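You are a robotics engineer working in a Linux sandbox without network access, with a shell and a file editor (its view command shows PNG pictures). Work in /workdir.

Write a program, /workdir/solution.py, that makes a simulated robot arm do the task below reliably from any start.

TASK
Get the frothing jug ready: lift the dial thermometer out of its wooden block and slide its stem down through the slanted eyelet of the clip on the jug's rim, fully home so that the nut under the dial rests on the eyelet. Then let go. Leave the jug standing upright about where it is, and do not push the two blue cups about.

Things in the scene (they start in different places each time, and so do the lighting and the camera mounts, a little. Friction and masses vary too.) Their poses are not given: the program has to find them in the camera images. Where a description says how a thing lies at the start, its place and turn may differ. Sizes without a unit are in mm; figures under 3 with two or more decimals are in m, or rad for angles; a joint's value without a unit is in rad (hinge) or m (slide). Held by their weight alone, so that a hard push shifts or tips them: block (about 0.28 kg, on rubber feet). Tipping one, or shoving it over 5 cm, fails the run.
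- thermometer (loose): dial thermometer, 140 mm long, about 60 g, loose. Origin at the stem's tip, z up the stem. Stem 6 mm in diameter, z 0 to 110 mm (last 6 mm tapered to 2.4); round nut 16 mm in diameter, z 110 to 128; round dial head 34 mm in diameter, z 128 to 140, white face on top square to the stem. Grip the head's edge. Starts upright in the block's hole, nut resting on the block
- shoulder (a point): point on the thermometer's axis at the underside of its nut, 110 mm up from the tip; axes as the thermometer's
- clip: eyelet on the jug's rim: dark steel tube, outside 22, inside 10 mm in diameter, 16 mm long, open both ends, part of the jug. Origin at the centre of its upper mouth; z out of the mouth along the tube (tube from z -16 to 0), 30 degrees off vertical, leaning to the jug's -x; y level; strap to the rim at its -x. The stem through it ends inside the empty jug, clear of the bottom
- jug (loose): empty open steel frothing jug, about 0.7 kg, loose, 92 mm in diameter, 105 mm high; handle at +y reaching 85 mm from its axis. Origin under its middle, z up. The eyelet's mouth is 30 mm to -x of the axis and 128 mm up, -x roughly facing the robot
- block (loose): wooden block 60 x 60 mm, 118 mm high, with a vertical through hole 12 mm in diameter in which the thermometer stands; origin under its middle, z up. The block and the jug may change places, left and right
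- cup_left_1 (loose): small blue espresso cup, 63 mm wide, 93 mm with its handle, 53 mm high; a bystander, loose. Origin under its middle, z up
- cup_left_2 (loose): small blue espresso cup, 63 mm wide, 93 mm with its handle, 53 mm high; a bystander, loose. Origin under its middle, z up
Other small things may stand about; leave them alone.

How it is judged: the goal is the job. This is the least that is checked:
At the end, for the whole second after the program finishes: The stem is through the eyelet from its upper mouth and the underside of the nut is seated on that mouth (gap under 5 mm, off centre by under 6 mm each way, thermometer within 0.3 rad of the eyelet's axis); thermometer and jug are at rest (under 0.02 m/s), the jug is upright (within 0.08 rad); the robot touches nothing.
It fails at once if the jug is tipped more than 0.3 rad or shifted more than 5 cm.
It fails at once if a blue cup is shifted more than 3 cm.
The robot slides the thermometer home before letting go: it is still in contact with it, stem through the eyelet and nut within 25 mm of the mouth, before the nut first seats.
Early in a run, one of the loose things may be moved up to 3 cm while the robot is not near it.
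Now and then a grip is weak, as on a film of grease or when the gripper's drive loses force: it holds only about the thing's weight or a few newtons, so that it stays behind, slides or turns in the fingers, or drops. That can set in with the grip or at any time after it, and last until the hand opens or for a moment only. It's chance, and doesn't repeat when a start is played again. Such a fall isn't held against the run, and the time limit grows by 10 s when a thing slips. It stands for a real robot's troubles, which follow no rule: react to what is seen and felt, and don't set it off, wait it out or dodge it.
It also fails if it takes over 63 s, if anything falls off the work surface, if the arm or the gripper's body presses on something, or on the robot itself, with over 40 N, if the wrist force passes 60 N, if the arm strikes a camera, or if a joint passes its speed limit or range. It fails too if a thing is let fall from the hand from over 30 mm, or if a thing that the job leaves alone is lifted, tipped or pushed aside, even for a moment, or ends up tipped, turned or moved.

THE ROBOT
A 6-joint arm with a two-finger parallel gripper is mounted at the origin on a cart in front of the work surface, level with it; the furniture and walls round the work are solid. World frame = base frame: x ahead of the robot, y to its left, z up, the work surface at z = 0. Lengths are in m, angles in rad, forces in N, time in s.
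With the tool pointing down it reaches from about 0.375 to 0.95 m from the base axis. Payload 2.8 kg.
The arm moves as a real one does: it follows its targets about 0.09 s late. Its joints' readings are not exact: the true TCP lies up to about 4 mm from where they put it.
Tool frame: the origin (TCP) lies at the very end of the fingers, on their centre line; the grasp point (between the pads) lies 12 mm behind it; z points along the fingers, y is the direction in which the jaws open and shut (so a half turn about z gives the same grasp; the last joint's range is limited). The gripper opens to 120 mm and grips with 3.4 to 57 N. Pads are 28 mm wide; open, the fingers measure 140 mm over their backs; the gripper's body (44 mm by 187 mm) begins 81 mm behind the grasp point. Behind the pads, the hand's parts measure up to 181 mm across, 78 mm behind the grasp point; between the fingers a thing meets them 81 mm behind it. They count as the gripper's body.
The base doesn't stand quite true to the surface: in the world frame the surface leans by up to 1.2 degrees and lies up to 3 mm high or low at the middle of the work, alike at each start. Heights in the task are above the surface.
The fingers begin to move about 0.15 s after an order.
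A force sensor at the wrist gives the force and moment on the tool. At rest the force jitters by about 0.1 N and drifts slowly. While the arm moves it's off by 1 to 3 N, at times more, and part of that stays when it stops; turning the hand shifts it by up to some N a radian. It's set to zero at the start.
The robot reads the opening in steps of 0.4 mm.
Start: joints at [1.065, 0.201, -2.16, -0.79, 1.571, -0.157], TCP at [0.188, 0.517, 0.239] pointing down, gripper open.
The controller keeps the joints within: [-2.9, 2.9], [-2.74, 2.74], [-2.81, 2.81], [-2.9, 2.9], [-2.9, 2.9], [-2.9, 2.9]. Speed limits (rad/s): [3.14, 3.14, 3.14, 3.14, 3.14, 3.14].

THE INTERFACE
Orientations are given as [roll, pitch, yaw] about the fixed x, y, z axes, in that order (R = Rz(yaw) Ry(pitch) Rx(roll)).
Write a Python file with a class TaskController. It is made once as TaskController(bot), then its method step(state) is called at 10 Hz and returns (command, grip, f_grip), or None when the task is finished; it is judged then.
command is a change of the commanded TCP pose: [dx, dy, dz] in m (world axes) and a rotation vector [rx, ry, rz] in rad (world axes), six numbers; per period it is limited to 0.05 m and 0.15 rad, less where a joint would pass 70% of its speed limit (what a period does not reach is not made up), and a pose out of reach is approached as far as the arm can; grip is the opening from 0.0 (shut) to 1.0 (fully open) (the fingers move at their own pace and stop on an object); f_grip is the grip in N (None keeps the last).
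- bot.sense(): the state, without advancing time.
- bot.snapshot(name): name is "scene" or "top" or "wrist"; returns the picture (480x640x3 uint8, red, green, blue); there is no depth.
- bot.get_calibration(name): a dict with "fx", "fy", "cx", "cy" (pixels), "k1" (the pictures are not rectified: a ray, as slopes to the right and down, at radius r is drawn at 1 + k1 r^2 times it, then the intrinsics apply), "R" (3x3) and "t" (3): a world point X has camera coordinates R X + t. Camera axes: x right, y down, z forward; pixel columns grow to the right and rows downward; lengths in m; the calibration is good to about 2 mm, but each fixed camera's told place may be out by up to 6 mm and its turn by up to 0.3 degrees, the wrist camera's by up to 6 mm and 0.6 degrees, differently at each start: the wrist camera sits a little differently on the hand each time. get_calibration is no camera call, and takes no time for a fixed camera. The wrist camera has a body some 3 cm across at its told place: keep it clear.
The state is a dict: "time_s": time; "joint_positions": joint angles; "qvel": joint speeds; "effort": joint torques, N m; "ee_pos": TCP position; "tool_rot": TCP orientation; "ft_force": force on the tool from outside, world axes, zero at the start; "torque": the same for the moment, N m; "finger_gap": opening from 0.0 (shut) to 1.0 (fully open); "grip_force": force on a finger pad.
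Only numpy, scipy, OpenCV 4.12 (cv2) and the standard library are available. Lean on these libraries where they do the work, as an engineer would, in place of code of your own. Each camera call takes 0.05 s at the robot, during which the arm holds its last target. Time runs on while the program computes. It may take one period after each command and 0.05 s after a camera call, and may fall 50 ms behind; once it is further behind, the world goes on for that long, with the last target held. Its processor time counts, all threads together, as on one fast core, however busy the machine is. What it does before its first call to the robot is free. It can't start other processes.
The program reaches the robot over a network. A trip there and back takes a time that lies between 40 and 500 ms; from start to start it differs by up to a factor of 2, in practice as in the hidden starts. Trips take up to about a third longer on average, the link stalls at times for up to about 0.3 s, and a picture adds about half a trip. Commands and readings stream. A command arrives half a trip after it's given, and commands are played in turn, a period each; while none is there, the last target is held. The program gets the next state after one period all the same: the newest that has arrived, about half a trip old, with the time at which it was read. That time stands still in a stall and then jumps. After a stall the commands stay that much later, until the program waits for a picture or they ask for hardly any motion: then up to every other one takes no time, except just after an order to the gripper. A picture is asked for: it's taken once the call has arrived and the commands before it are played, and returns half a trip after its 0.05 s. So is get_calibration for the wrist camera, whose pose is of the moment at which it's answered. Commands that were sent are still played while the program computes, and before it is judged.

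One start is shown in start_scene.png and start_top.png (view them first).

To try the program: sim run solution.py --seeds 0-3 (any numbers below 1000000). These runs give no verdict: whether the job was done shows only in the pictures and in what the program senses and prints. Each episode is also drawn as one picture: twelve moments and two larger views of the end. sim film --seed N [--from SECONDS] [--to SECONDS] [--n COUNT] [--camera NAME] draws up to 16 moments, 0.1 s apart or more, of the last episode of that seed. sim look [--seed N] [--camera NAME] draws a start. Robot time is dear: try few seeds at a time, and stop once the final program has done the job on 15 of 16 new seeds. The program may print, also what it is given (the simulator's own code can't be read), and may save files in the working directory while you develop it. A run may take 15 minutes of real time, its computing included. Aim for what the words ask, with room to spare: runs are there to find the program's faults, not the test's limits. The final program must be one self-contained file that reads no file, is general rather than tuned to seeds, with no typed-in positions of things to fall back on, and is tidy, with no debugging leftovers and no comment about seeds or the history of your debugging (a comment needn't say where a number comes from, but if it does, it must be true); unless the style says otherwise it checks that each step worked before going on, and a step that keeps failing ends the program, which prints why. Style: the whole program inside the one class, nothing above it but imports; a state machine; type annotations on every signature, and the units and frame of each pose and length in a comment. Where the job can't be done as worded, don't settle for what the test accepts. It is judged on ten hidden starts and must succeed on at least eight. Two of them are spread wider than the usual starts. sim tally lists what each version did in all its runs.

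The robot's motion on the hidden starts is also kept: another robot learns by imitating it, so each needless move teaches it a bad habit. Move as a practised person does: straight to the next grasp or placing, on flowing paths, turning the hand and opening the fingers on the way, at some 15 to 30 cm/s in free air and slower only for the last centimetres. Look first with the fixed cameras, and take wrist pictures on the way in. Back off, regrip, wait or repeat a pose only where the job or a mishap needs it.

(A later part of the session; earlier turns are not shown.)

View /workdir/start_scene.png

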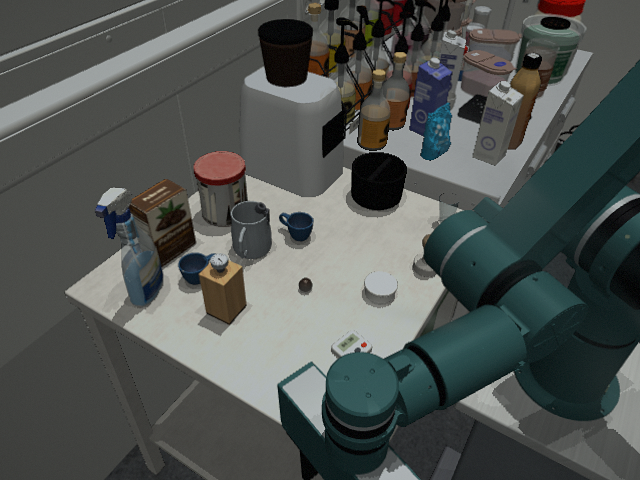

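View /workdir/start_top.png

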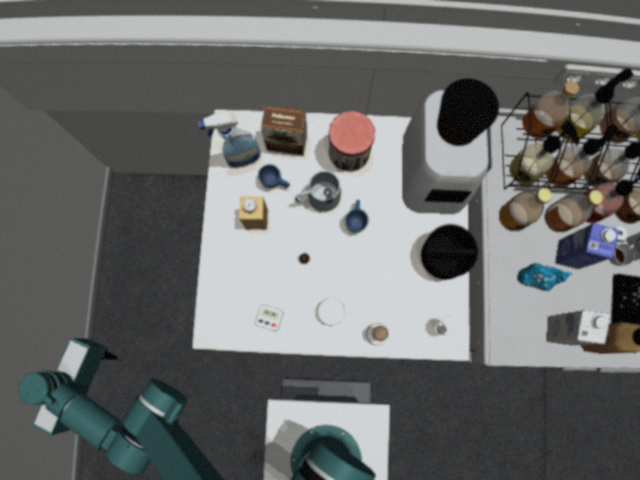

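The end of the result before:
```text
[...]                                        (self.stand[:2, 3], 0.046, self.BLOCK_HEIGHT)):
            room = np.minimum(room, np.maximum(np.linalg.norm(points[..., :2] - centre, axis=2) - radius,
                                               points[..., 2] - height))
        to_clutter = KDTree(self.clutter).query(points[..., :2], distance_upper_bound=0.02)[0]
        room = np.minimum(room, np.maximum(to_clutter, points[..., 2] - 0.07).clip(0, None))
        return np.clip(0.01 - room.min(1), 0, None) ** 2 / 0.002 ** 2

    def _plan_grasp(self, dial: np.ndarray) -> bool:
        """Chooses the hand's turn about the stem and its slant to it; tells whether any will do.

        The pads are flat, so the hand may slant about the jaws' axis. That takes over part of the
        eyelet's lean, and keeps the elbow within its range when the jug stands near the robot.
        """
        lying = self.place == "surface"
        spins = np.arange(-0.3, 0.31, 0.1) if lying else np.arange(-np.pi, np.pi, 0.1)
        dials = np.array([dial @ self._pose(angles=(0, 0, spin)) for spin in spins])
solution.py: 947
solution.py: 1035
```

```bash
cd /workdir && sed -n 1,560p solution.py
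```

```bash
cd /workdir && sed -n '560,$p' solution.py
```

```text
from collections import deque
from typing import Any, Callable, Optional, Sequence

import cv2
import numpy as np
from scipy import ndimage
from scipy.spatial import KDTree
from scipy.spatial.transform import Rotation


class TaskController:
    """Takes the thermometer from its block and slides it home in the eyelet on the jug.

    Lengths are in m, angles in rad, forces in N, times in s and image positions in pixels.
    A pose is a 4x4 matrix, given in the world frame unless a comment says otherwise.
    Dial frame: origin in the middle of the thermometer's face, z up its stem.
    Rim frame: the jug's own axes, with the origin in the middle of its rim.
    A view is a picture with its calibration; "extrinsic" takes world points to camera points.
    """

    # Arm: shoulder height, upper arm, forearm, side offset, wrist link, wrist to TCP (m).
    LINKS = (0.3299, 0.4193, 0.369, 0.0862, 0.1999, 0.2401)
    START_JOINTS = (1.065, 0.201, -2.16, -0.79, 1.571, -0.157)  # rad
    JOINT_RANGE = (2.9, 2.74, 2.81, 2.9, 2.9, 2.9)  # rad, either way
    EASY_JOINTS = (2.6, 2.4, 2.58, 2.6, 2.6, 2.6)  # rad: comfortable joint range, either way
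    # Airspace of the fixed equipment round the work: (low corner, high corner), m, world.
    KEEP_OUT = (((0.665, -1.0, 0.0), (1.2, -0.18, 0.29)),
                ((0.79, -1.0, 0.0), (1.2, 1.0, 0.27)),
                ((0.25, -1.0, 0.0), (1.2, -0.39, 0.32)))
    SEARCH_AREA = ((0.26, 0.86), (-0.36, 0.42))  # m, world x and y
    CELL = 0.0025  # m: grid of the plan views made from the top camera

    # Things (m).
    LENGTH = 0.140  # face to tip
    SHOULDER = 0.030  # face to the underside of the nut
    HOME = SHOULDER - LENGTH  # the tip's height over a mouth on which the nut rests
    HEAD = 0.034  # diameter
    BLOCK_HEIGHT = 0.118
    RIM_HEIGHT = 0.105
    TICK_RADIUS = 0.01224
    TICK_PITCH = 0.4527  # rad between the dial's 11 ticks
    LYING_TILT = 0.124  # rad: the stem's slope when head and tip lie on the surface
    LYING_SPREAD = (0.004, 0.03, 0.03, 0.2, 0.015, 1e-4)  # m and rad, dial frame: doubt about that pose

    # Gripper.
    STROKE = 0.120  # m
    OPEN = 0.060  # m between the pads on the way in and out
    NARROW = 0.048  # m between the pads on the way down to the surface
    GRIP_FORCE = 15.0  # N
    GRIP_DEPTH = 0.014  # m from the TCP back to the middle of the head

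    # Motion.
    PERIOD = 0.1  # s
    FAST = 0.28  # m/s in free air
    ACCELERATION = 0.7  # m/s^2
    JOINT_SPEED = 1.7  # rad/s
    TURN_SPEED = 1.3  # rad/s of the hand
    TURN_ARM = 0.22  # m of path that a turn of 1 rad counts for
    HOVER = 0.085  # m above the grasp, for the wrist picture of the dial
    CARRY_HEIGHT = 0.165  # m, world: the tip's height between block and jug
    LOOKOUT_HEIGHT = 0.32  # m, world: the TCP's height when it looks for a dropped thermometer
    FAR = 0.055  # m from the tip to the mouth, for the first picture of the jug
    NEAR = 0.014  # m from the tip to the mouth, for the last one
    PICTURE_AGE = 0.08  # s by which a picture is older than the state that follows it
    TRIES = 4  # failures of one step that end the program

    def __init__(self, bot: Any) -> None:
        self._build_models()
        self.bot = bot
        self.state: dict = {}
        self.phase = "survey"
        self.phases: dict[str, Callable[[], str]] = {
            "survey": self._survey, "sight": self._sight, "grip": self._grip, "align": self._align,
            "seat": self._seat, "confirm": self._confirm, "release": self._release, "check": self._check,
            "bumped": self._bumped, "jammed": self._jammed, "stow": self._stow, "lost": self._lost,
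            "search": self._search}
        self.entered = 0.0  # s: when the phase began
        self.failures: dict[str, int] = {}

        self.target = self._forward(self.START_JOINTS)  # commanded pose of the TCP
        self.path: deque = deque()  # TCP poses still to be commanded, one per period
        self.guard: Optional[Callable[[], Optional[str]]] = None  # may break off the path
        self.overreached = False  # whether a path since the last picture left the joints' range
        self.opening = self.STROKE  # m
        self.pinched = 0  # periods for which the closing fingers have been on the head
        self.forces: deque = deque(maxlen=9)  # N, world: the sensor's last readings out of contact

        self.lens: dict = {}  # the wrist camera's calibration
        self.mount = np.eye(4)  # takes tool points to wrist camera points
        self.clutter = np.zeros((0, 2))  # m, world x and y: spots of the surface that things stand on
        self.lookouts: deque = deque()  # m, world x and y: from where to look for a dropped thermometer

        self.place = "block"  # where the thermometer is or is being put: block, eyelet or surface
        self.dial = np.eye(4)  # pose of the thermometer where it is to be picked up
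        self.stand = np.eye(4)  # pose of the thermometer in its block
        self.hold = np.eye(4)  # pose of the thermometer in the tool frame
        self.jug = np.eye(4)  # pose of the rim frame
        self.gate = np.eye(4)  # pose of the tip, with the dial frame's axes, as it enters a hole
        self.looks = 0  # pictures of the jug since the thermometer was brought to it
        self.swings = 0  # times that the thermometer has turned in this grip

    def step(self, state: dict) -> Optional[tuple[np.ndarray, float, float]]:
        """Plays the current path; when it is over or broken off, runs the current phase."""
        self.state = state
        if self.path and self.guard and (alarm := self.guard()):
            self.path.clear()
            self._enter(alarm)
        while not self.path:
            if self.phase == "end":
                return None
            self.guard = None
            self._enter(self.phases[self.phase]())
        pose = self.path.popleft()
        turn = Rotation.from_matrix(pose[:3, :3] @ self.target[:3, :3].T).as_rotvec()
        command = np.r_[pose[:3, 3] - self.target[:3, 3], turn]
        self.target = pose
        return command, self.opening / self.STROKE, self.GRIP_FORCE

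    def _enter(self, phase: str) -> None:
        if phase != self.phase:
            self.phase, self.entered = phase, self.state["time_s"]

    def _retry(self, why: str, phase: str) -> str:
        """Counts a failure and returns the phase to go on with, or ends the program."""
        self.failures[why] = self.failures.get(why, 0) + 1
        if self.failures[why] >= self.TRIES:
            return self._give_up(why)
        print(f"{self.state['time_s']:.1f} s: {why}.")
        return phase

    def _give_up(self, why: str) -> str:
        print(f"Giving up: {why}.")
        self.path.clear()
        return "end"

    # ------------------------------------------------------------------ phases of the job

    def _survey(self) -> str:
        """Finds the block and the jug from above and sets off for the thermometer."""
        self.lens = self.bot.get_calibration("wrist")
        self.state = self.bot.sense()
        self.mount = self._extrinsic(self.lens) @ self._tool()
        if not self._correct_mount(self._wrist_view()):
            self._wait(2)
            return self._retry("the fingers are not clear in the wrist picture", "survey")
        top = self._fixed_view("top")
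        block, jug = self._find_block(top), self._find_jug_from_above(top)
        if block is None or jug is None:
            self._wait(2)
            return self._retry("the block or the jug is not in the top picture", "survey")
        self.jug, self.clutter = jug, self._find_clutter(top)
        self.stand = self._pose((*block, self.BLOCK_HEIGHT + self.SHOULDER))
        return self._fetch("block", self.stand)

    def _fetch(self, place: str, dial: np.ndarray) -> str:
        """Sets off for the hover pose over the thermometer, opening the fingers on the way."""
        self.place, self.opening = place, self.NARROW if place == "surface" else self.OPEN
        if not self._plan_grasp(dial):
            return self._give_up("the hand cannot get at the thermometer where it lies")
        self._swing_to(self._raised(self.dial, 1.0))
        self._wait(1)
        return "sight"

    def _sight(self) -> str:
        """Measures the thermometer from the hover pose and goes down round its head."""
        view = self._wrist_view()
        if self.place == "surface":
            dial = self._find_by_outline(view, self.dial, 40, self.LYING_SPREAD, self._cover(view, []))
        else:
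            dial = self._find_dial(view, self.dial, 0.06, (0.05, 0.05, 0.004, 0.015, 0.015, 0.1))
        if dial is None:
            return self._retry("the thermometer is not under the hand", self._start_search(self.dial[:2, 3]))
        self.dial = dial if self.place == "surface" else self._shift(self.dial, (dial - self.dial)[:3, 3])
        if self.place == "block":
            if self._strain(self._raised(self.dial[None], 0.0))[0] > 3.0:
                self._plan_grasp(self.dial)
            self.stand = self.dial
        fast, slow = (0.15, 0.04) if self.place == "surface" else (0.2, 0.08)
        self._move([(self._raised(self.dial, 0.5), fast), (self._raised(self.dial, 0.25), fast),
                    (self._raised(self.dial, 0.0), slow)])
        self._wait(1)
        self._zero_force()
        self.guard, self.pinched = self._watch_fingers, 0
        return "grip"

    def _grip(self) -> str:
        """Closes on the head; once it is held firmly, takes the thermometer on its way."""
        if self.opening:
            self.opening, self.entered = 0.0, self.state["time_s"]
        on_head = abs(self._width() - self.HEAD) < 0.004
        self.pinched += on_head
        if not on_head or self.state["grip_force"] < 0.6 * self.GRIP_FORCE:
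            if self.pinched > 4 or self._width() < 0.02 or self.state["time_s"] - self.entered > 2.5:
                return "lost"
            self._wait(1)
            return "grip"
        self.swings = 0
        if self.place == "eyelet":
            self.gate = self.dial @ self._pose((0, 0, -self.SHOULDER))
            return self._slide_in([(self._on_axis(self.HOME + 0.035), 0.08)])
        if self.place == "surface":
            start = self._raised(self.dial, 1.0)
        else:  # the elbow's friction drags the rising hand inward, so it is aimed a little outward
            outward = self.target[:2, 3] / np.hypot(*self.target[:2, 3])
            start = self._shift(self.target, (*(0.003 * outward), 0.02))
        rise = self.CARRY_HEIGHT - self._apply(start, self._tip())[2]
        self.place, self.looks = "eyelet", 0
        self._choose_gate()
        self._move([(start, 0.2), (self._shift(start, (0, 0, rise)), 0.2), (self._station(self.FAR), self.FAST)],
                   pivot=self._tip(), blend=0.033)
        self._wait(1)
        self.guard = self._watch_grip
        return "align"

    def _align(self) -> str:
        """Measures tip and eyelet in one picture; closes in, and when in line slides the stem in."""
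        view = self._wrist_view()
        if self._watch_grip():
            return "lost"
        before = self.hold
        seen = self._update_hold(view)
        jug = self._find_jug(view, view["tool"] @ self.hold, wide=self.looks == 0)
        if not seen or jug is None:
            self.looks = 0
            self._move([(self._shift(self.target, self.target[:3, :3] @ (0.012, 0, -0.025)), self.FAST)])
            self._wait(1)
            return self._retry("the stem or the eyelet is not clear in the wrist picture", "align")
        self.jug, self.looks = jug, self.looks + 1
        self.swings += before[:3, 2] @ self.hold[:3, 2] < np.cos(0.12)
        in_line, in_reach = self._choose_gate()
        if self.swings > 1 or not in_reach or self.hold[2, 3] > -0.004:
            return self._retry("the thermometer cannot be slid home as it is held", self._carry_back())
        if self.looks > 5:
            return self._give_up("the tip does not come into line with the eyelet")
        station = self._station(self.NEAR)
        if in_line and np.linalg.norm((station - self.target)[:3, 3]) < 0.007:
            run_up = [(self._on_axis(self.NEAR), 0.08)] if self._sidestep(self.NEAR) else []
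            return self._slide_in(run_up + self._entry())
        self._move([(self._shift(station, 0.018 * self.gate[:3, 2]), 0.2), (station, 0.08)], pivot=self._tip())
        self._wait(2)
        self.guard = self._watch_grip
        return "align"

    def _entry(self) -> list[tuple[np.ndarray, float]]:
        """Legs that take the tip slowly through the mouth."""
        return [(self._on_axis(0.007), 0.05), (self._on_axis(0.003), 0.04), (self._on_axis(-0.012), 0.035)]

    def _slide_in(self, legs: list[tuple[np.ndarray, float]]) -> str:
        """Runs through the given legs and then along the stem, until the nut is about home."""
        self._move(legs + [(self._on_axis(self.HOME + 0.012), 0.12), (self._on_axis(self.HOME + 0.004), 0.04),
                           (self._on_axis(self.HOME), 0.015)], pivot=self._tip())
        self._zero_force()
        self.guard = self._watch_stem
        return "seat"

    def _seat(self) -> str:
        """Creeps on, never far ahead of the measured pose, until the nut is felt to touch."""
        gap, aim = self._gap(self._tool()), self._gap(self.target)
        if alarm := self._watch_stem():
            return alarm
        if (gap < 0.004 and self._push() > 2.0) or gap < -0.004:
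            return "confirm"
        self.path.append(self._shift(self.target, -np.clip(aim - gap + 0.001, 0, 0.0005) * self.gate[:3, 2]))
        return "seat"

    def _confirm(self) -> str:
        """Before letting go, looks whether the thermometer has really gone home with the hand."""
        view = self._wrist_view()
        self._update_hold(view, with_stem=False)
        dial = np.linalg.inv(self.gate) @ view["tool"] @ self.hold  # gate frame
        nut = self._apply(dial, np.array([0, 0, -self.SHOULDER]))
        if dial[2, 2] < np.cos(0.22) or np.hypot(*nut[:2]) > 0.008:
            return "jammed"
        if nut[2] > 0.003 and self._push() < 4.0:
            self._move([(self._shift(self.target, -nut[2] * self.gate[:3, 2]), 0.02)])
            self.guard = self._watch_stem
            return self._retry("the nut is not home yet", "seat")
        return "release"

    def _release(self) -> str:
        """Opens the fingers and, once they are clear, draws the hand back."""
        self.opening = self.OPEN
        if self._width() < self.HEAD + 0.008:
            if self.state["time_s"] - self.entered > 3.0:
                return self._give_up("the fingers do not open")
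            self._wait(1)
            return "release"
        if self.place == "block":
            return self._fetch("block", self.stand)
        self._move([(self._shift(self.target, 0.06 * self.gate[:3, 2]), 0.2)])
        self._wait(1)
        return "check"

    def _check(self) -> str:
        """Looks whether the thermometer rests in the eyelet."""
        view = self._wrist_view()
        spread = (0.01, 0.01, 0.01, 0.1, 0.1, 0.1)
        dial = self._find_dial(view, self._seated(), 0.02, spread)
        if dial is None:
            dial = self._find_by_outline(view, self._seated(), 20, spread, self._cover(view, []))
        if dial is not None:
            jug = self._find_jug(view, dial, wide=False)
            self.jug = self.jug if jug is None else jug
            dial = np.linalg.inv(self.jug @ self.eyelet) @ dial  # clip frame
            nut = self._apply(dial, np.array([0, 0, -self.SHOULDER]))
            if np.hypot(*nut[:2]) < 0.007 and nut[2] < 0.004 and dial[2, 2] > np.cos(0.28):
                print("The thermometer rests in the eyelet.")
                return "end"
        return self._retry("the thermometer does not rest in the eyelet", self._start_search(self.jug[:2, 3]))

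    # ------------------------------------------------------------------ phases after a mishap

    def _bumped(self) -> str:
        """Goes back up for another look after the fingers met something on the way down."""
        self._move([(self._raised(self.dial, 1.0), 0.2)])
        self._wait(1)
        return self._retry("the fingers met something on the way to the head", "sight")

    def _jammed(self) -> str:
        """Draws the stem back out after it met resistance or went astray."""
        phase = self._retry("the stem did not go in", "stow" if self.place == "block" else "align")
        rise = self.NEAR + 0.02 - self.HOME - self._gap(self.target)
        sidestep = self._sidestep(self.FAR) if self.place == "eyelet" else 0.0
        out = self._shift(self.target, rise * self.gate[:3, 2])
        self._move([(out, 0.12), (self._shift(out, sidestep * self.gate[:3, 0]), 0.12)], blend=0.005)
        self._wait(1)
        self.guard, self.looks = self._watch_grip, 0
        return phase

    def _carry_back(self) -> str:
        """Takes the thermometer back over its block, where it can be stood up for a new grip."""
        self.place, self.gate = "block", self.stand @ self._pose((0, 0, -self.SHOULDER))
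        rise = max(self.CARRY_HEIGHT - self._apply(self.target, self._tip())[2], 0.005)
        self._move([(self._shift(self.target, (0, 0, rise)), 0.2),
                    (self._on_axis(self.CARRY_HEIGHT - self.BLOCK_HEIGHT), 0.2), (self._on_axis(self.NEAR), 0.1)],
                   pivot=self._tip())
        self._wait(2)
        self.guard = self._watch_grip
        return "stow"

    def _stow(self) -> str:
        """Measures the thermometer in the hand anew and lowers it into the block's hole."""
        view = self._wrist_view()
        if self._watch_grip():
            return "lost"
        self._update_hold(view)
        held = self.target @ self.hold
        if held[2, 2] < np.cos(0.035):
            self.gate[:3, :3] = self.stand[:3, :3]
            self._move([(self._on_axis(self.NEAR), 0.1)], pivot=self._tip())
            self._wait(2)
            return self._retry("the stem is not upright over the block", "stow")
        self.gate[:3, :3] = held[:3, :3]
        return self._slide_in([(self._on_axis(self.NEAR - 0.003), 0.05)] + self._entry())

    def _lost(self) -> str:
        """The hand is empty: goes for the thermometer where it must have stayed, or looks for it."""
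        tip = self._apply(self._tool(), self._tip())
        mouth = self._apply(np.linalg.inv(self.jug @ self.eyelet), tip)  # clip frame
        self.opening = self.OPEN
        if self._width() > 0.01:
            self._wait(3)
            self._move([(self._shift(self.target, -0.03 * self.target[:3, 2]), 0.15)])
        if np.hypot(*(tip - self.stand[:3, 3])[:2]) < 0.012:
            phase = self._fetch("block", self.stand)
        elif np.hypot(*mouth[:2]) < 0.012 and mouth[2] < 0:
            phase = self._fetch("eyelet", self._seated())
        else:
            phase = self._start_search(self.state["ee_pos"][:2])
        return self._retry("the thermometer is not firmly in the hand", phase)

    def _start_search(self, spot: np.ndarray) -> str:
        """Plans lookouts over and round a spot (m, world x and y) and sets off for the first."""
        offsets = np.array([(0.02, 0), (0.14, 0), (-0.04, 0.16), (-0.04, -0.16)])
        self.lookouts = deque(np.clip(spot + offsets, (0.42, -0.2), (0.72, 0.3)))
        return self._next_lookout()

    def _next_lookout(self) -> str:
        if not self.lookouts:
            return self._give_up("the thermometer is nowhere to be seen where it can be picked up")
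        self.opening = self.STROKE
        self._swing_to(self._pose((*self.lookouts.popleft(), self.LOOKOUT_HEIGHT), (np.pi, 0, 0)))
        self._wait(1)
        return "search"

    def _search(self) -> str:
        """Looks down for the thermometer: in the block, in the eyelet or lying on the surface."""
        view = self._wrist_view()
        for place, pose, reach in (("block", self.stand, 0.06), ("eyelet", self._seated(), 0.015)):
            dial = self._find_dial(view, pose, reach, (0.05, 0.05, 0.005, 0.1, 0.1, 0.1))
            if dial is not None and dial[:3, 2] @ pose[:3, 2] > np.cos(0.25):
                return self._fetch(place, self._shift(pose, (dial - pose)[:3, 3]))
        dial = self._find_lying(view)
        return self._next_lookout() if dial is None else self._fetch("surface", dial)

    # ------------------------------------------------------------------ touch

    def _width(self) -> float:
        """Opening (m) of the fingers."""
        return self.state["finger_gap"] * self.STROKE

    def _zero_force(self) -> None:
        self.forces.clear()
        self.forces.append(self.state["ft_force"])

    def _contact(self) -> np.ndarray:
        """Force (N, world) on the hand since it was last free."""
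        return self.state["ft_force"] - np.median(self.forces, axis=0)

    def _push(self) -> float:
        """Force (N) that pushes the hand back out along the stem."""
        return float(self._contact() @ self.gate[:3, 2])

    def _watch_fingers(self) -> Optional[str]:
        if np.linalg.norm(self._contact()) > 6.0:
            return "bumped"
        self.forces.append(self.state["ft_force"])
        return None

    def _watch_grip(self) -> Optional[str]:
        return "lost" if self._width() < 0.008 else None

    def _watch_stem(self) -> Optional[str]:
        gap = self._gap(self._tool())
        if gap > 0.005:
            if np.linalg.norm(self._contact()) > 5.5:
                return "jammed"
            self.forces.append(self.state["ft_force"])
        elif self._push() > 4.0 and self._gap(self.target) < 0.005:
            return "confirm"
        return self._watch_grip()

    # ------------------------------------------------------------------ geometry

    @staticmethod
    def _pose(place: Sequence[float] = (0, 0, 0), angles: Sequence[float] = (0, 0, 0)) -> np.ndarray:
        """Pose from a position (m) and roll, pitch, yaw (rad)."""
        pose = np.eye(4)
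        pose[:3, :3], pose[:3, 3] = Rotation.from_euler("xyz", angles).as_matrix(), place
        return pose

    @staticmethod
    def _shift(pose: np.ndarray, offset: Sequence[float]) -> np.ndarray:
        """The pose moved by an offset (m) in the frame that the pose is given in."""
        moved = pose.copy()
        moved[:3, 3] += offset
        return moved

    @staticmethod
    def _apply(pose: np.ndarray, points: np.ndarray) -> np.ndarray:
        return points @ pose[:3, :3].T + pose[:3, 3]

    def _tool(self) -> np.ndarray:
        """Measured pose of the TCP."""
        return self._pose(self.state["ee_pos"], self.state["tool_rot"])

    def _tip(self) -> np.ndarray:
        """Position (m) of the stem's tip in the tool frame."""
        return self._apply(self.hold, np.array([0, 0, -self.LENGTH]))

    def _on_axis(self, height: float) -> np.ndarray:
        """TCP pose that has the stem on the gate's axis, its tip a height (m) above the mouth."""
        return self.gate @ self._pose((0, 0, height + self.LENGTH)) @ np.linalg.inv(self.hold)

    def _sidestep(self, height: float) -> float:
        """Way (m) along the gate's x axis by which the hand must leave the axis to see enough of the jug."""
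        steps = np.arange(0, 0.1, 0.01)
        mouths = self._apply(self.mount @ self.hold, np.array([(-step, 0, -self.LENGTH - height) for step in steps]))
        rows = self.lens["cy"] + self.lens["fy"] * mouths[:, 1] / mouths[:, 2]
        return steps[np.argmax(np.r_[rows[:-1], np.inf] > (70 if height <= self.NEAR else 115))]

    def _station(self, height: float) -> np.ndarray:
        """TCP pose from which to take a picture, with the tip a height (m) above the mouth."""
        return self._shift(self._on_axis(height), self._sidestep(height) * self.gate[:3, 0])

    def _seated(self) -> np.ndarray:
        """Pose of the thermometer when it is home in the eyelet."""
        return self.jug @ self.eyelet @ self._pose((0, 0, self.SHOULDER))

    def _raised(self, dials: np.ndarray, share: float) -> np.ndarray:
        """TCP poses on the way between the grasp (share 0) and the hover pose (1), for dial poses.

        The way runs along the stem, or for a lying thermometer on an arc round its tip.
        """
        way = self._pose((0, 0, share * self.HOVER))
        if self.place == "surface":
            way = (self._pose((share * 0.045, 0, -self.LENGTH), (0, share * 0.65, 0))
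                   @ self._pose((0, 0, self.LENGTH)))
        return dials @ way @ np.linalg.inv(self.hold)

    def _gap(self, tool: np.ndarray) -> float:
        """Height (m) of the nut above the mouth, along the gate's axis, at a TCP pose."""
        return (np.linalg.inv(self.gate) @ tool @ self.hold)[2, 3] - self.SHOULDER

    def _forward(self, joints: Sequence[float]) -> np.ndarray:
        """TCP pose for joint angles (rad)."""
        shoulder, upper, fore, side, link, hand = self.LINKS
        q1, q2, q3, q4, q5, q6 = joints
        return np.linalg.multi_dot([
            self._pose((0, 0, shoulder), (0, q2, q1)), self._pose((0, side, upper), (0, -q3, 0)),
            self._pose((0, 0, fore), (0, q4, 0)), self._pose((0, 0, link), (0, np.pi / 2, q5 - np.pi / 2)),
            self._pose((0, 0, hand), (0, 0, q6 + np.pi))])

    def _joints(self, poses: np.ndarray) -> np.ndarray:
        """Joint angles (rad) for a stack of TCP poses; out of reach, the elbow is straight or folded."""
        shoulder, upper, fore, side, link, hand = self.LINKS
        wrist = poses[:, :3, 3] - hand * poses[:, :3, 2]
        radius = np.hypot(wrist[:, 0], wrist[:, 1])
        q1 = np.arctan2(wrist[:, 1], wrist[:, 0]) - np.arcsin(side / radius)
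        turn = Rotation.from_euler("z", -q1[:, None]).as_matrix() @ poses[:, :3, :3]
        pitch = np.arctan2(-turn[:, 2, 2], turn[:, 0, 2])
        q5 = np.arccos(-turn[:, 1, 2])
        q6 = np.arctan2(-turn[:, 1, 0], -turn[:, 1, 1])
        out = np.sqrt(radius ** 2 - side ** 2) - link * np.sin(pitch)
        up = wrist[:, 2] - shoulder - link * np.cos(pitch)
        bend = np.arccos(np.clip((out ** 2 + up ** 2 - upper ** 2 - fore ** 2) / (2 * upper * fore), -1, 1))
        q2 = np.arctan2(out, up) - np.arctan2(fore * np.sin(bend), upper + fore * np.cos(bend))
        return np.c_[q1, q2, -bend, pitch - q2 - bend, q5, q6]

    # ------------------------------------------------------------------ planning and motion

    def _strain(self, poses: np.ndarray) -> np.ndarray:
        """Cost of each TCP pose in a stack, for being near joint limits, the surface or fixed equipment."""
        joints = self._joints(poses)
        cost = (np.clip(np.abs(joints) - self.EASY_JOINTS, 0, None) ** 2).sum(1) / 0.1 ** 2
        cost += np.clip(0.7 + joints[:, 2], 0, None) ** 2 / 0.15 ** 2
        shoulder, upper, fore = self.LINKS[:3]
        forearm_end = shoulder + upper * np.cos(joints[:, 1]) + fore * np.cos(joints[:, 1] - joints[:, 2])
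        cost += np.clip(0.17 - forearm_end, 0, None) ** 2 / 0.015 ** 2
        points = self.hand @ poses[:, :3, :3].transpose(0, 2, 1) + poses[:, None, :3, 3]
        for low, high in self.KEEP_OUT:
            outside = np.maximum(low - points, points - high)
            distance = np.linalg.norm(np.clip(outside, 0, None), axis=2) + np.minimum(outside.max(2), 0)
            cost += np.clip(0.03 - distance.min(1), 0, None) ** 2 / 0.008 ** 2
        return cost

    def _crowding(self, poses: np.ndarray, dial: np.ndarray) -> np.ndarray:
        """Cost of each TCP pose in a stack, for being near loose things or the surface under a lying dial."""
        fingers = np.array([(x, side * (self.NARROW / 2 + y), z) for side in (-1, 1) for x in (-0.0135, 0.0135)
                            for y in (0, 0.01) for z in (0, -0.03, -0.06)])
        points = np.r_[fingers, self.hand] @ poses[:, :3, :3].transpose(0, 2, 1) + poses[:, None, :3, 3]
        handle = self._apply(self.jug, np.array([0, 0.065, 0]))
        room = points[..., 2] - (dial[2, 3] - self.HEAD / 2) + 0.007
        for centre, radius, height in ((self.jug[:2, 3], 0.046, 0.135), (handle[:2], 0.02, 0.1),
                                       (self.stand[:2, 3], 0.046, self.BLOCK_HEIGHT)):
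            room = np.minimum(room, np.maximum(np.linalg.norm(points[..., :2] - centre, axis=2) - radius,
                                               points[..., 2] - height))
        to_clutter = KDTree(self.clutter).query(points[..., :2], distance_upper_bound=0.02)[0]
        room = np.minimum(room, np.maximum(to_clutter, points[..., 2] - 0.07).clip(0, None))
        return np.clip(0.01 - room.min(1), 0, None) ** 2 / 0.002 ** 2

    def _plan_grasp(self, dial: np.ndarray) -> bool:
        """Chooses the hand's turn about the stem and its slant to it; tells whether any will do.

        The pads are flat, so the hand may slant about the jaws' axis. That takes over part of the
        eyelet's lean, and keeps the elbow within its range when the jug stands near the robot.
        """
        lying = self.place == "surface"
        spins = np.arange(-0.3, 0.31, 0.1) if lying else np.arange(-np.pi, np.pi, 0.1)
        dials = np.array([dial @ self._pose(angles=(0, 0, spin)) for spin in spins])
```

```text
        dials = np.array([dial @ self._pose(angles=(0, 0, spin)) for spin in spins])
        jug_yaw, hand_yaw = self._attitude(self.jug @ self.flip)[2], self._attitude(self.target)[2]
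        self.gate, options = self.jug @ self.eyelet, []
        for slant in np.radians(np.arange(40, 61, 5) if lying else np.arange(0, 41, 5)):
            depth = 0.007 if lying else self.GRIP_DEPTH
            self.hold = self._pose((0, 0, -depth), (np.pi, slant, 0)) @ self._pose((0, 0, 0.006))
            grasps = self._raised(dials, 0.0)
            strain = self._strain(grasps)
            if lying:
                way = [self._raised(dials, share) for share in (0.0, 0.25, 0.5, 0.75, 1.0)]
                strain = np.max([self._strain(poses) + self._crowding(poses, dial) for poses in way], axis=0)
            strain = np.maximum(strain, self._stroke_strain()) if lying else strain + self._stroke_strain()
            yaws = self._attitude(grasps)[:, 2]
            cost = strain + 0.4 * (yaws - jug_yaw) ** 2 + 0.1 * (yaws - hand_yaw) ** 2 + (slant - 0.26) ** 2 / 0.3 ** 2
            options.append((cost.min(), strain[cost.argmin()], dials[cost.argmin()], self.hold))
        _, strain, self.dial, self.hold = min(options, key=lambda option: option[0])
        return strain < 5.0 or not lying

    def _stroke_strain(self) -> float:
        """The worst strain on the way in through the gate."""
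        return self._strain(np.array([self._on_axis(h) for h in (self.NEAR, -0.05, self.HOME)])).max()

    def _choose_gate(self) -> tuple[bool, bool]:
        """Sets how the thermometer is to enter the eyelet.

        Tells whether its present attitude will do, and whether the arm can slide it home like this.
        """
        mouth, held = self.jug @ self.eyelet, self.target @ self.hold
        options = []
        for spin in np.arange(-0.9, 0.91, 0.15):
            self.gate = mouth @ self._pose(angles=(0, 0, spin))
            turn = np.arccos(np.clip((np.trace(self.gate[:3, :3] @ held[:3, :3].T) - 1) / 2, -1, 1))
            strain = self._stroke_strain()
            options.append((strain + 4 * min(turn, 0.3) ** 2 + 4 * spin ** 2, strain, turn, self.gate))
        _, strain, turn, self.gate = min(options, key=lambda option: option[0])
        in_line = turn < 0.25 and held[:3, 2] @ mouth[:3, 2] > np.cos(0.045)
        if in_line:
            self.gate[:3, :3] = held[:3, :3]
        return in_line, strain < 3.0

    def _attitude(self, poses: np.ndarray) -> np.ndarray:
        """Roll, pitch and yaw (rad) of TCP poses away from pointing down; the yaw runs with the last joint."""
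        angles = Rotation.from_matrix((poses @ self.flip)[..., :3, :3]).as_euler("xyz")
        bearing = np.arctan2(poses[..., 1, 3], poses[..., 0, 3]) - 0.15
        angles[..., 2] = bearing + (angles[..., 2] - bearing + np.pi) % (2 * np.pi) - np.pi
        return angles

    def _swing_to(self, goal: np.ndarray) -> None:
        """Queues a move through free air that keeps off the base and above the things."""
        start = self._path_end()
        middle = self._pose((start + goal)[:3, 3] / 2, (self._attitude(start) + self._attitude(goal)) / 2) @ self.flip
        middle[:2, 3] *= max(1.0, 0.46 / np.hypot(*middle[:2, 3]))
        legs = [(middle, self.FAST)] if np.hypot(*(goal - start)[:2, 3]) > 0.2 else []
        if start[2, 3] < 0.17:
            legs.insert(0, (self._shift(start, (0, 0, 0.2 - start[2, 3])), 0.2))
        if goal[2, 3] < 0.17:
            legs.append((self._shift(goal, (0, 0, 0.22 - goal[2, 3])), self.FAST))
        self._move(legs + [(goal, self.FAST)], blend=1.0 if min(start[2, 3], goal[2, 3]) >= 0.17 else 0.04)

    def _path_end(self) -> np.ndarray:
        return self.path[-1] if self.path else self.target

    def _wait(self, periods: int) -> None:
        self.path.extend([self._path_end()] * periods)

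    def _move(self, legs: Sequence[tuple[np.ndarray, float]], pivot: Sequence[float] = (0, 0, 0),
              blend: float = 0.02) -> None:
        """Queues one flowing move through legs of (TCP pose, top speed in m/s).

        The pivot (m, tool frame) runs on straight lines, whose corners are rounded over blend (m).
        """
        pivot = np.asarray(pivot, float)
        corners = np.array([np.r_[self._apply(pose, pivot), self._attitude(pose) * self.TURN_ARM]
                            for pose in [self._path_end()] + [pose for pose, _ in legs]])
        steps = np.diff(corners, axis=0)
        lengths = np.linalg.norm(steps, axis=1) + 1e-9
        u = np.linspace(0, 1, 30, endpoint=False)[:, None]
        pieces, limits, begin = [], [], corners[0]
        for i, (_, speed) in enumerate(legs):
            last = i + 1 == len(legs)
            cut = 0.0 if last else min(blend, 0.48 * lengths[i], 0.48 * lengths[i + 1])
            end = corners[i + 1] - cut * steps[i] / lengths[i]
            pieces.append(begin + u * (end - begin))
            limits.append(np.full(len(u), speed))
            if not last:
                begin = corners[i + 1] + cut * steps[i + 1] / lengths[i + 1]
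                pieces.append((1 - u) ** 2 * end + 2 * u * (1 - u) * corners[i + 1] + u ** 2 * begin)
                limits.append(np.linspace(speed, legs[i + 1][1], len(u)))
        points, speed = np.vstack(pieces + [corners[-1]]), np.r_[np.concatenate(limits), 0.0]

        def poses(points: np.ndarray) -> np.ndarray:
            stack = np.tile(np.eye(4), (len(points), 1, 1))
            stack[:, :3, :3] = Rotation.from_euler("xyz", points[:, 3:] / self.TURN_ARM).as_matrix() @ self.flip[:3, :3]
            stack[:, :3, 3] = points[:, :3] - stack[:, :3, :3] @ pivot
            return stack

        ds = np.linalg.norm(np.diff(points, axis=0), axis=1) + 1e-9
        bend = np.linalg.norm(np.diff(np.diff(points, axis=0) / ds[:, None], axis=0), axis=1) / ds[1:]
        dense = poses(points)
        joints = self._joints(dense)
        self.overreached |= bool((np.abs(joints) > self.JOINT_RANGE).any())
        turns = Rotation.from_matrix(dense[1:, :3, :3] @ dense[:-1, :3, :3].transpose(0, 2, 1)).magnitude()
        least = np.max([np.abs(np.diff(joints, axis=0)).max(1) / self.JOINT_SPEED,
                        np.linalg.norm(np.diff(dense[:, :3, 3], axis=0), axis=1) / (1.1 * self.FAST),
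                        turns / self.TURN_SPEED], axis=0)
        speed[:-1] = np.minimum(speed[:-1], ds / (least + 1e-12))
        speed[1:-1] = np.minimum(speed[1:-1], np.sqrt(1.5 * self.ACCELERATION / (bend + 1e-9)))
        speed[0] = 0.0
        gain = 2 * self.ACCELERATION * np.r_[0, np.cumsum(ds)]
        speed = np.sqrt(np.clip(np.minimum(
            np.minimum.accumulate(speed ** 2 - gain) + gain,
            np.minimum.accumulate((speed ** 2 + gain)[::-1])[::-1] - gain), 1e-12, None))
        times = np.r_[0, np.cumsum(2 * ds / (speed[1:] + speed[:-1]))]
        ticks = np.linspace(0, times[-1], int(np.ceil(times[-1] / self.PERIOD)) + 1)[1:]
        self.path.extend(poses(np.column_stack([np.interp(ticks, times, column) for column in points.T])))

    # ------------------------------------------------------------------ models

    def _build_models(self) -> None:
        """Sets up the shapes that are matched to the pictures (m, each in its thing's own frame).

        A part is (corner points of a convex solid, +1 if it is darker than what lies round it, -1 if
        brighter, 0 if either, test for the points of its outline that are real edges).
        """
        angles = np.linspace(0, 2 * np.pi, 48, endpoint=False)

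        def rings(*profile: tuple[float, float]) -> np.ndarray:
            return np.vstack([np.c_[r * np.cos(angles), r * np.sin(angles), np.full(len(angles), z)]
                              for r, z in profile])

        def everywhere(points: np.ndarray) -> np.ndarray:
            return np.full(len(points), True)

        self.eyelet = self._pose((-0.030, 0, 0.128 - self.RIM_HEIGHT), (0, -np.pi / 6, 0))  # rim frame
        tube = self._apply(self.eyelet, rings((0.0108, -0.002), (0.0108, -0.015)))
        bar = rings((0.0046, 0.047), (0.0046, 0.063))[:, [0, 2, 1]] - (0, 0, 0.011)
        strap = np.array([(-0.0438, y, z) for y in (-0.0088, 0.0088) for z in (-0.0253, 0.0)])
        self.jug_round = [
            (rings((0.0385, -0.0006)), 1, lambda p: p[:, 0] > -0.036),
            (rings((0.0409, 0.0006)), 0, lambda p: p[:, 0] > -0.039),
            (rings((0.0459, -0.0997), (0.046, -0.0664), (0.04, 0.0)), 0, lambda p: p[:, 2] < -0.03)]
        self.jug_fittings = [
            (tube, 1, lambda p: p[:, 0] > -0.034),
            (bar, 0, lambda p: np.abs(p[:, 1] - 0.055) < 0.0078),
            (strap, 1, lambda p: p[:, 2] < -0.002)]
        self.jug_blurred = [(self.jug_round[2][0], 1, everywhere), (rings((0.038, 0.0)), 1, everywhere)]
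        self.eyelet_wall = self._apply(self.eyelet, rings((0.008, -0.004)))

        self.stem = (rings((0.0012, -self.LENGTH), (0.003, 0.006 - self.LENGTH), (0.003, -self.SHOULDER)),
                     0, lambda p: p[:, 2] < -self.SHOULDER - 0.002)
        self.nut = (rings((0.008, -self.SHOULDER), (0.008, -0.012)), 1, lambda p: p[:, 2] < -0.014)
        self.head = (rings((0.0168, -0.012), (0.0168, 0.0)), 0, everywhere)
        self.body = [self.stem, self.nut, self.head]

        self.flip = self._pose(angles=(np.pi, 0, 0))  # turns upright axes into a tool that points down
        # Points on the gripper's body, the camera and the wrist, tool frame.
        self.hand = np.array(
            [(x, y, z) for x in (-0.022, 0.022) for y in np.linspace(-0.094, 0.094, 9) for z in (-0.09, -0.16)]
            + [(0.092, y, -0.148) for y in (0.005, 0.04)]
            + [(x, y, -0.24) for x in (-0.045, 0.045) for y in (-0.045, 0.045)])

    def _fingers(self) -> list:
        """The two fingers as parts, tool frame, at the present opening."""
        half = self._width() / 2
        shape = np.array([(0.0136, 0.0033, 0), (0.0136, 0.0091, 0), (0.0133, 0.0108, -0.05),
                          (0.012, -0.0002, -0.0026), (-0.012, -0.0002, -0.0026), (-0.0117, -0.0004, -0.05)])
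        return [((shape + (0, half, 0)) * (1, side, 1), 1, lambda p: p[:, 2] > -0.04) for side in (-1, 1)]

    # ------------------------------------------------------------------ cameras

    @staticmethod
    def _extrinsic(calibration: dict) -> np.ndarray:
        return np.vstack([np.c_[calibration["R"], calibration["t"]], (0, 0, 0, 1)])

    @staticmethod
    def _view(picture: np.ndarray, lens: dict, extrinsic: np.ndarray) -> dict:
        grey = cv2.cvtColor(picture.astype(np.float32), cv2.COLOR_RGB2GRAY)
        smooth = cv2.GaussianBlur(grey, (0, 0), 0.6)
        slope = cv2.merge([cv2.Scharr(smooth, -1, 1, 0, scale=1 / 32), cv2.Scharr(smooth, -1, 0, 1, scale=1 / 32)])
        return {"picture": picture, "grey": grey, "slope": slope, "extrinsic": extrinsic, "k1": lens["k1"],
                "focal": np.array([lens["fx"], lens["fy"]]), "centre": np.array([lens["cx"], lens["cy"]])}

    def _fixed_view(self, name: str) -> dict:
        calibration = self.bot.get_calibration(name)
        return self._view(self.bot.snapshot(name), calibration, self._extrinsic(calibration))

    def _wrist_view(self) -> dict:
        """A wrist picture; "tool" is the TCP's pose at the moment when it was taken."""
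        picture = self.bot.snapshot("wrist")
        self.state = self.bot.sense()
        tool = self._forward(self.state["joint_positions"] - self.PICTURE_AGE * np.array(self.state["qvel"]))
        if np.linalg.norm(self.state["ee_pos"] - self.target[:3, 3]) > (0.002 if self.overreached else 0.015):
            self.target = self._tool()  # the controller has dropped part of the commands
        self.overreached = False
        return dict(self._view(picture, self.lens, self.mount @ np.linalg.inv(tool)), tool=tool)

    def _project(self, view: dict, pose: np.ndarray, points: np.ndarray) -> np.ndarray:
        """Pixels of points (m) that are given in the frame of a pose."""
        seen = self._apply(view["extrinsic"] @ pose, points)
        ray = seen[:, :2] / seen[:, 2:]
        return ray * (1 + view["k1"] * (ray ** 2).sum(1, keepdims=True)) * view["focal"] + view["centre"]

    @staticmethod
    def _onto_plane(view: dict, pose: np.ndarray, pixels: np.ndarray) -> np.ndarray:
        """Where the rays through pixels meet the xy plane of a pose (m, in that pose's frame)."""
        flat = ((pixels - view["centre"]) / view["focal"]).astype(float).reshape(-1, 1, 2)
        flat = cv2.undistortPoints(flat, np.eye(3), np.array([view["k1"], 0, 0, 0]))[:, 0]
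        camera = np.linalg.inv(view["extrinsic"] @ pose)
        rays = np.c_[flat, np.ones(len(flat))] @ camera[:3, :3].T
        return camera[:3, 3] - rays * (camera[2, 3] / rays[:, 2:])

    @staticmethod
    def _sample(image: np.ndarray, pixels: np.ndarray) -> np.ndarray:
        """Image values at a two-dimensional array of pixels."""
        return cv2.remap(image, pixels.astype(np.float32), None, cv2.INTER_LINEAR)

    # ------------------------------------------------------------------ matching shapes to edges

    def _cover(self, view: dict, solids: Sequence[tuple[np.ndarray, tuple]]) -> np.ndarray:
        """Mask of a wrist picture's pixels on or next to the fingers and solids, each as (pose, part)."""
        mask = np.zeros(view["grey"].shape, np.uint8)
        for pose, part in [*solids, *((view["tool"], finger) for finger in self._fingers())]:
            hull = cv2.convexHull(np.rint(self._project(view, pose, part[0])).astype(np.int32))
            cv2.fillConvexPoly(mask, hull, 1)
            cv2.polylines(mask, [hull], True, 1, 4)
        return mask

    def _outline(self, view: dict, pose: np.ndarray, parts: Sequence[tuple],
                 hidden: Optional[np.ndarray] = None, spacing: float = 1.5) -> tuple[np.ndarray, ...]:
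        """Points (m, own frame) along the parts' outlines, with their outward normals in the image,
        their polarities and the numbers of their parts."""
        found = [(np.zeros((0, 3)), np.zeros((0, 2)), np.zeros(0), np.zeros(0))]
        for number, (corners, polarity, is_edge) in enumerate(parts):
            pixels = self._project(view, pose, corners)
            loop = cv2.convexHull(pixels.astype(np.float32), returnPoints=False)[:, 0]
            loop = np.r_[loop, loop[0]]
            sides = np.diff(pixels[loop], axis=0)
            lengths = np.hypot(*sides.T)
            along = np.r_[0, np.cumsum(lengths)]
            places = np.arange(0, along[-1], spacing)
            side = np.searchsorted(along, places, "right") - 1
            share = ((places - along[side]) / lengths[side])[:, None]
            points = (1 - share) * corners[loop[side]] + share * corners[loop[side + 1]]
            spots = pixels[loop[side]] + share * sides[side]
            keep = is_edge(points) & (spots > 3).all(1) & (spots + 4 < view["grey"].shape[::-1]).all(1)
            if hidden is not None:
                keep &= self._sample(hidden, spots[None])[0] == 0
< truncated lines 248-313 >
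...  prior = pose if prior is None else prior
        nudges = [self._pose(nudge[:3], nudge[3:]) for nudge in 1e-5 * np.eye(6)]
        for reach in reaches:
            points, normals, error, weight = self._edges(view, pose, parts, hidden, reach)
            if marks is not None:
                axes = np.tile(np.eye(2), (len(marks[0]), 1))
                points, normals = np.r_[points, marks[0].repeat(2, 0)], np.r_[normals, axes]
                error = np.r_[error, (marks[1] - self._project(view, pose, marks[0])).ravel()]
                weight = np.r_[weight, np.full(len(axes), 1 / 0.2 ** 2)]
            pixels = self._project(view, pose, points)
            jacobian = np.column_stack([((self._project(view, pose @ nudge, points) - pixels) * normals).sum(1)
                                        for nudge in nudges]) / 1e-5
            back = np.linalg.inv(pose) @ prior
            back = np.r_[back[:3, 3], Rotation.from_matrix(back[:3, :3]).as_rotvec()]
            stiffness, change = np.diag(1 / np.square(spread)), np.zeros(6)
            for scale in (1.0, 0.6, 0.4, 0.4):
                weighted = jacobian.T * weight / (1 + ((error - jacobian @ change) / (scale * reach)) ** 2) ** 2
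                change = np.linalg.solve(weighted @ jacobian + stiffness, weighted @ error + stiffness @ back)
            pose = pose @ self._pose(change[:3], change[3:])
        return pose

    # ------------------------------------------------------------------ finding things from above

    def _plan_view(self, top: dict, height: float) -> tuple[np.ndarray, np.ndarray]:
        """World positions (m) of a level grid at a height (m), and their colours over the surface's."""
        xs, ys = (np.arange(low, high, self.CELL) for low, high in self.SEARCH_AREA)
        grid = np.stack(np.meshgrid(xs, ys, [height], indexing="ij"), -1)[:, :, 0]
        pixels = self._project(top, np.eye(4), grid.reshape(-1, 3)).reshape(len(xs), len(ys), 2)
        colour = self._sample(top["picture"], pixels).astype(np.float32)
        return grid, colour / np.median(colour[20:-60:4, 60:-60:4], axis=(0, 1))

    def _ring_mean(self, plan: np.ndarray, inner: float, outer: float, harmonic: Callable = np.ones_like) -> np.ndarray:
        """Mean of a plan view between two radii (m) round each cell, weighted by twice the bearing."""
        x, y = np.mgrid[-24:25, -24:25] * self.CELL
        ring = (np.hypot(x, y) >= inner) & (np.hypot(x, y) <= outer)
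        return cv2.filter2D(plan, -1, (ring * harmonic(2 * np.arctan2(y, x)) / ring.sum()).astype(np.float32))

    def _find_block(self, top: dict) -> Optional[np.ndarray]:
        """World x and y (m) of the dial, as a pale spot within wood."""
        grid, colour = self._plan_view(top, self.BLOCK_HEIGHT + self.SHOULDER / 2)
        red, green, blue = cv2.split(colour)
        wood = np.clip(np.minimum(red - blue, 2 * (green - blue)) / 0.3, 0, 1)
        score = self._ring_mean(wood, 0.021, 0.029) - self._ring_mean(wood, 0, 0.011)
        return grid.reshape(-1, 3)[score.argmax(), :2] if score.max() > 0.5 else None

    def _find_clutter(self, top: dict) -> np.ndarray:
        """World x and y (m) of the cells that show a dark or coloured thing."""
        grid, colour = self._plan_view(top, 0.04)
        taken = (np.ptp(colour, axis=2) > 0.2) | (colour.max(2) < 0.3)
        return grid[ndimage.binary_erosion(taken, iterations=2), :2]

    def _find_jug_from_above(self, top: dict) -> Optional[np.ndarray]:
        """Rough pose of the jug: a grey ring of the rim's size, with a dark clip and a handle."""
        grid, colour = self._plan_view(top, self.RIM_HEIGHT)
        grey = cv2.GaussianBlur(colour.mean(2), (0, 0), 0.6)
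        gx, gy = np.gradient(grey)
        power = gx ** 2 + gy ** 2 + 0.02 ** 2
        steel = ((np.ptp(colour, axis=2) < 0.13) & (grey > 0.22) & (grey < 0.85)).astype(np.float32)
        score = self._ring_mean(steel, 0.03, 0.04) * (
            self._ring_mean((gx ** 2 - gy ** 2) / power, 0.038, 0.044, np.cos)
            + self._ring_mean(2 * gx * gy / power, 0.038, 0.044, np.sin))
        peaks = (score == ndimage.maximum_filter(score, 25)) & (score > max(0.35, 0.7 * score.max()))
        if not peaks.any():
            return None
        options = []
        for place, roundness in zip(grid[peaks], score[peaks]):
            for start in self._best_shifts(top, self._pose(place), self.jug_blurred, 14):
                pose = self._fit(top, start, self.jug_blurred, (0.01, 0.01, 1e-4, 1e-4, 1e-4, 1e-4), (2, 1.5))
                options.append((roundness + self._match(top, pose, self.jug_blurred), pose))
        upright = self._pose(max(options, key=lambda option: option[0])[1][:3, 3])

        def likeness(pose: np.ndarray) -> float:
            shade = self._sample(top["grey"], self._project(top, pose, self.eyelet_wall)[None]).mean()
            return sum(self._match(top, pose, [part]) for part in self.jug_fittings[:2]) / 2 - np.log(shade + 1)

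        return max((upright @ self._pose(angles=(0, 0, yaw)) for yaw in np.radians(np.arange(-66, 67, 3))), key=likeness)

    # ------------------------------------------------------------------ finding things from the wrist

    def _correct_mount(self, view: dict) -> bool:
        """Corrects the wrist camera's told place by where it sees the fingers; tells whether it does."""
        fingers = self._fingers()
        seen = self._fit(view, self._best_shifts(view, view["tool"], fingers, 28)[0], fingers,
                         (0.005, 0.005, 0.005, 1e-5, 1e-5, 1e-5), (8, 5, 3, 2), prior=view["tool"])
        self.mount = view["extrinsic"] @ seen
        return self._match(view, seen, fingers) > 0.3

    def _find_ticks(self, view: dict, guesses: Sequence[np.ndarray],
                    reach: float) -> Optional[tuple[np.ndarray, tuple[np.ndarray, np.ndarray]]]:
        """Looks for the dial's hub and ticks within reach (m) of the guessed poses.

        Returns a rough pose, and the ticks as points (m, dial frame) with their pixels.
        """
        logs = np.log(view["grey"] + 10)
        thin = cv2.morphologyEx(logs, cv2.MORPH_BLACKHAT, np.ones((5, 5), np.uint8))
        dark = (thin > 0.15) & (thin > 0.35 * cv2.dilate(thin, np.ones((5, 5))))
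        count, labels = cv2.connectedComponents(dark.astype(np.uint8))
        rows, columns = np.nonzero(labels)
        mass, *moments = (np.bincount(labels[rows, columns], thin[rows, columns] * factor, count)[1:]
                          for factor in (1, columns, rows))
        blobs = (np.column_stack(moments) / mass[:, None])[mass > 1.0]
        size = 0.0012 * view["focal"][0] / (view["extrinsic"] @ guesses[0])[2, 3]
        spots = cv2.GaussianBlur(logs, (0, 0), 2 * size) - cv2.GaussianBlur(logs, (0, 0), size)
        hubs = np.argwhere((spots == cv2.dilate(spots, np.ones((9, 9)))) & (spots > 0.15))[:, ::-1]
        if not len(blobs) or not len(hubs):
            return None
        bearings = np.radians(np.arange(0, 360, 2))[:, None] + self.TICK_PITCH * np.arange(11)
        best, most = None, 7.0
        for guess in guesses:
            marks = self._onto_plane(view, guess, blobs)
            for hub in self._onto_plane(view, guess, hubs):
                spokes = (marks - hub) @ (1, 1j, 0) / self.TICK_RADIUS
                near = np.flatnonzero(np.abs(np.abs(spokes) - 1) < 0.25)
                if np.linalg.norm(hub) > reach or len(near) < 7:
                    continue
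                miss = np.abs(spokes[near] / np.median(np.abs(spokes[near])) - np.exp(1j * bearings)[..., None])
                votes = np.clip(1 - (miss.min(2) / 0.16) ** 2, 0, None)
                spin = votes.sum(1).argmax()
                if votes[spin].sum() > most:
                    most, hit = votes[spin].sum(), votes[spin] > 0
                    turned = bearings[spin, hit]
                    points = self.TICK_RADIUS * np.c_[np.cos(turned), np.sin(turned), 0 * turned]
                    best = guess @ self._pose(hub), (points, blobs[near[miss[spin, hit].argmin(1)]])
            if most > 9.5:
                break
        return best

    def _find_dial(self, view: dict, guess: np.ndarray, reach: float, spread: Sequence[float]) -> Optional[np.ndarray]:
        """Pose of the thermometer from its face, within reach (m) of a guess; spread is as for _fit."""
        found = self._find_ticks(view, [guess], reach)
        return None if found is None else self._fit(view, found[0], [], spread, (8, 4, 2, 1), marks=found[1])

    def _find_by_outline(self, view: dict, guess: np.ndarray, reach: int, spread: Sequence[float],
                         hidden: Optional[np.ndarray]) -> Optional[np.ndarray]:
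        """Pose of a thermometer that is seen from the side, within reach (pixels) of a guess."""
        starts = [self._best_shifts(view, guess @ self._pose(angles=(turn, 0, 0)), self.body, reach)[0]
                  for turn in (0, -0.03, 0.03, -0.06, 0.06)]
        start = max(starts, key=lambda pose: self._match(view, pose, self.body, hidden))
        pose = self._fit(view, start, self.body, spread, (5, 4, 2.5, 1.5), hidden, prior=guess)
        return pose if min(self._match(view, pose, [part], hidden) for part in (self.stem, self.head)) > 0.3 else None

    def _find_lying(self, view: dict) -> Optional[np.ndarray]:
        """Pose of the thermometer on the surface; each straight edge is tried as a side of its stem."""
        hidden, level = self._cover(view, []), self._pose((0, 0, 0.008))
        lines = cv2.createLineSegmentDetector().detect(view["grey"].astype(np.uint8))[0]
        ends = self._apply(level, self._onto_plane(view, level, lines.reshape(-1, 2))).reshape(-1, 2, 3)
        lengths = np.linalg.norm(ends[:, 1] - ends[:, 0], axis=1)
        slides = np.array([(along, across) for along in np.arange(0.04, 0.13, 0.002)
                           for across in np.arange(-0.0045, 0.005, 0.0015)])
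        options = []
        for first, second in ends[(lengths > 0.03) & (lengths < 0.125)]:
            for way in (first - second, second - first):
                heading = np.arctan2(way[1], way[0])
                pose = self._pose((*(first + second)[:2] / 2, self.HEAD / 2 + 0.0015),
                                  (0, self.LYING_TILT - np.pi / 2, heading))
                points, normals, polarity, part = self._outline(view, pose, self.body, spacing=4.0)
                if not len(points):
                    continue
                offsets = slides @ np.array([(-np.cos(heading), -np.sin(heading), 0),
                                             (-np.sin(heading), np.cos(heading), 0)])
                world = self._apply(pose, points)[:, None] + offsets
                pixels = self._project(view, np.eye(4), world.reshape(-1, 3)).reshape(len(points), -1, 2)
                edges = self._edgeness(view, pixels, normals, polarity)
                score = edges[part == 0].sum(0) / max((part == 0).sum(), 20) * edges[part > 0].sum(0) / max((part > 0).sum(), 20)
                options.append((score.max(), self._shift(pose, offsets[score.argmax()])))
        poses = [self._fit(view, pose, self.body, self.LYING_SPREAD, (3, 2, 1.5), hidden)
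                 for _, pose in sorted(options, key=lambda option: -option[0])[:5]]
        scores = [np.prod([self._match(view, pose, [part], hidden) for part in self.body]) for pose in poses]
        return poses[np.argmax(scores)] if max(scores, default=0) > 0.06 else None

    def _update_hold(self, view: dict, with_stem: bool = True) -> bool:
        """Measures the thermometer's pose in the hand, from its face and its stem; tells whether it could."""
        held, spread = view["tool"] @ self.hold, (0.02, 0.02, 0.02, 0.1, 0.2, 0.1)
        guesses = [held @ self._pose(angles=(0, swing, 0)) for swing in (0, 0.2, -0.2, 0.4, -0.4, 0.6, 0.8)]
        found = self._find_ticks(view, guesses, 0.03)
        if found is not None:
            pose = self._fit(view, found[0], [], spread, (8, 4, 2, 1), marks=found[1])
            pose = self._refine_by_stem(view, pose, found[1], spread) if with_stem else pose
        else:
            pose = self._find_by_outline(view, held, 15, (0.001, 0.0005, 0.003, 0.1, 0.01, 1e-4), None)
        if pose is None or (found is None and np.linalg.norm((pose - held)[:3, 3]) > 0.012):
            return False
        self.hold = np.linalg.inv(view["tool"]) @ pose
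        side = np.cross((0, -1, 0), self.hold[:3, 2])
        self.hold[:3, 0] = side / np.linalg.norm(side)
        self.hold[:3, 1] = np.cross(self.hold[:3, 2], self.hold[:3, 0])
        return True

    def _refine_by_stem(self, view: dict, pose: np.ndarray, ticks: tuple[np.ndarray, np.ndarray],
                        spread: Sequence[float]) -> np.ndarray:
        """Improves a pose that was found from the ticks, by as much of the stem as can be seen."""
        hidden = self._cover(view, [(pose, self.head), (pose, self.nut)])
        points, normals, polarity, _ = self._outline(view, pose, [self.stem], hidden, 1.0)
        if len(points) < 20:
            return pose
        turns = np.arange(-0.02, 0.021, 0.005)
        starts = [pose @ self._pose(angles=(lean, swing, 0)) for swing in turns for lean in turns]
        edges = self._edgeness(view, np.stack([self._project(view, start, points) for start in starts], 1),
                               normals, polarity)
        weights = np.where(points[:, 2] < 0.008 - self.LENGTH, 3.0, 1.0)
        return self._fit(view, starts[(weights @ edges).argmax()], [self.stem], spread, (2, 1.5, 1.5),
                         hidden, ticks, pose)

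    def _find_jug(self, view: dict, dial: np.ndarray, wide: bool) -> Optional[np.ndarray]:
        """Pose of the jug near its last known one, given the pose of the thermometer in front of it."""
        hidden = self._cover(view, [(dial, part) for part in self.body])
        turns = np.radians(np.arange(-60, 61, 3) if wide else np.arange(-6, 7, 3))
        best, most = None, 1.05
        rough = self._best_shifts(view, self.jug, self.jug_round, 75 if wide else 25)[0]
        for start in self._best_shifts(view, rough, self.jug_round[:2], 12):
            pose = self._fit(view, start, self.jug_round[::2], (0.05, 0.05, 0.004, 0.012, 0.012, 1e-4), (3, 2), hidden)
            pose = max((pose @ self._pose(angles=(0, 0, turn)) for turn in turns),
                       key=lambda turned: self._match(view, turned, self.jug_fittings, hidden))
            level = self._pose(start[:3, 3], (0, 0, np.arctan2(pose[1, 0], pose[0, 0])))
            pose = self._fit(view, pose, self.jug_round + self.jug_fittings, (0.05, 0.05, 0.006, 0.012, 0.012, 0.1),
                             (2, 1.5, 1.25), hidden, prior=level)
            seen = sum(self._match(view, pose, parts, hidden) for parts in (self.jug_round[:1], self.jug_fittings))
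            if seen > most:
                best, most = pose, seen
            if most > 1.55:
                break
        return best
```

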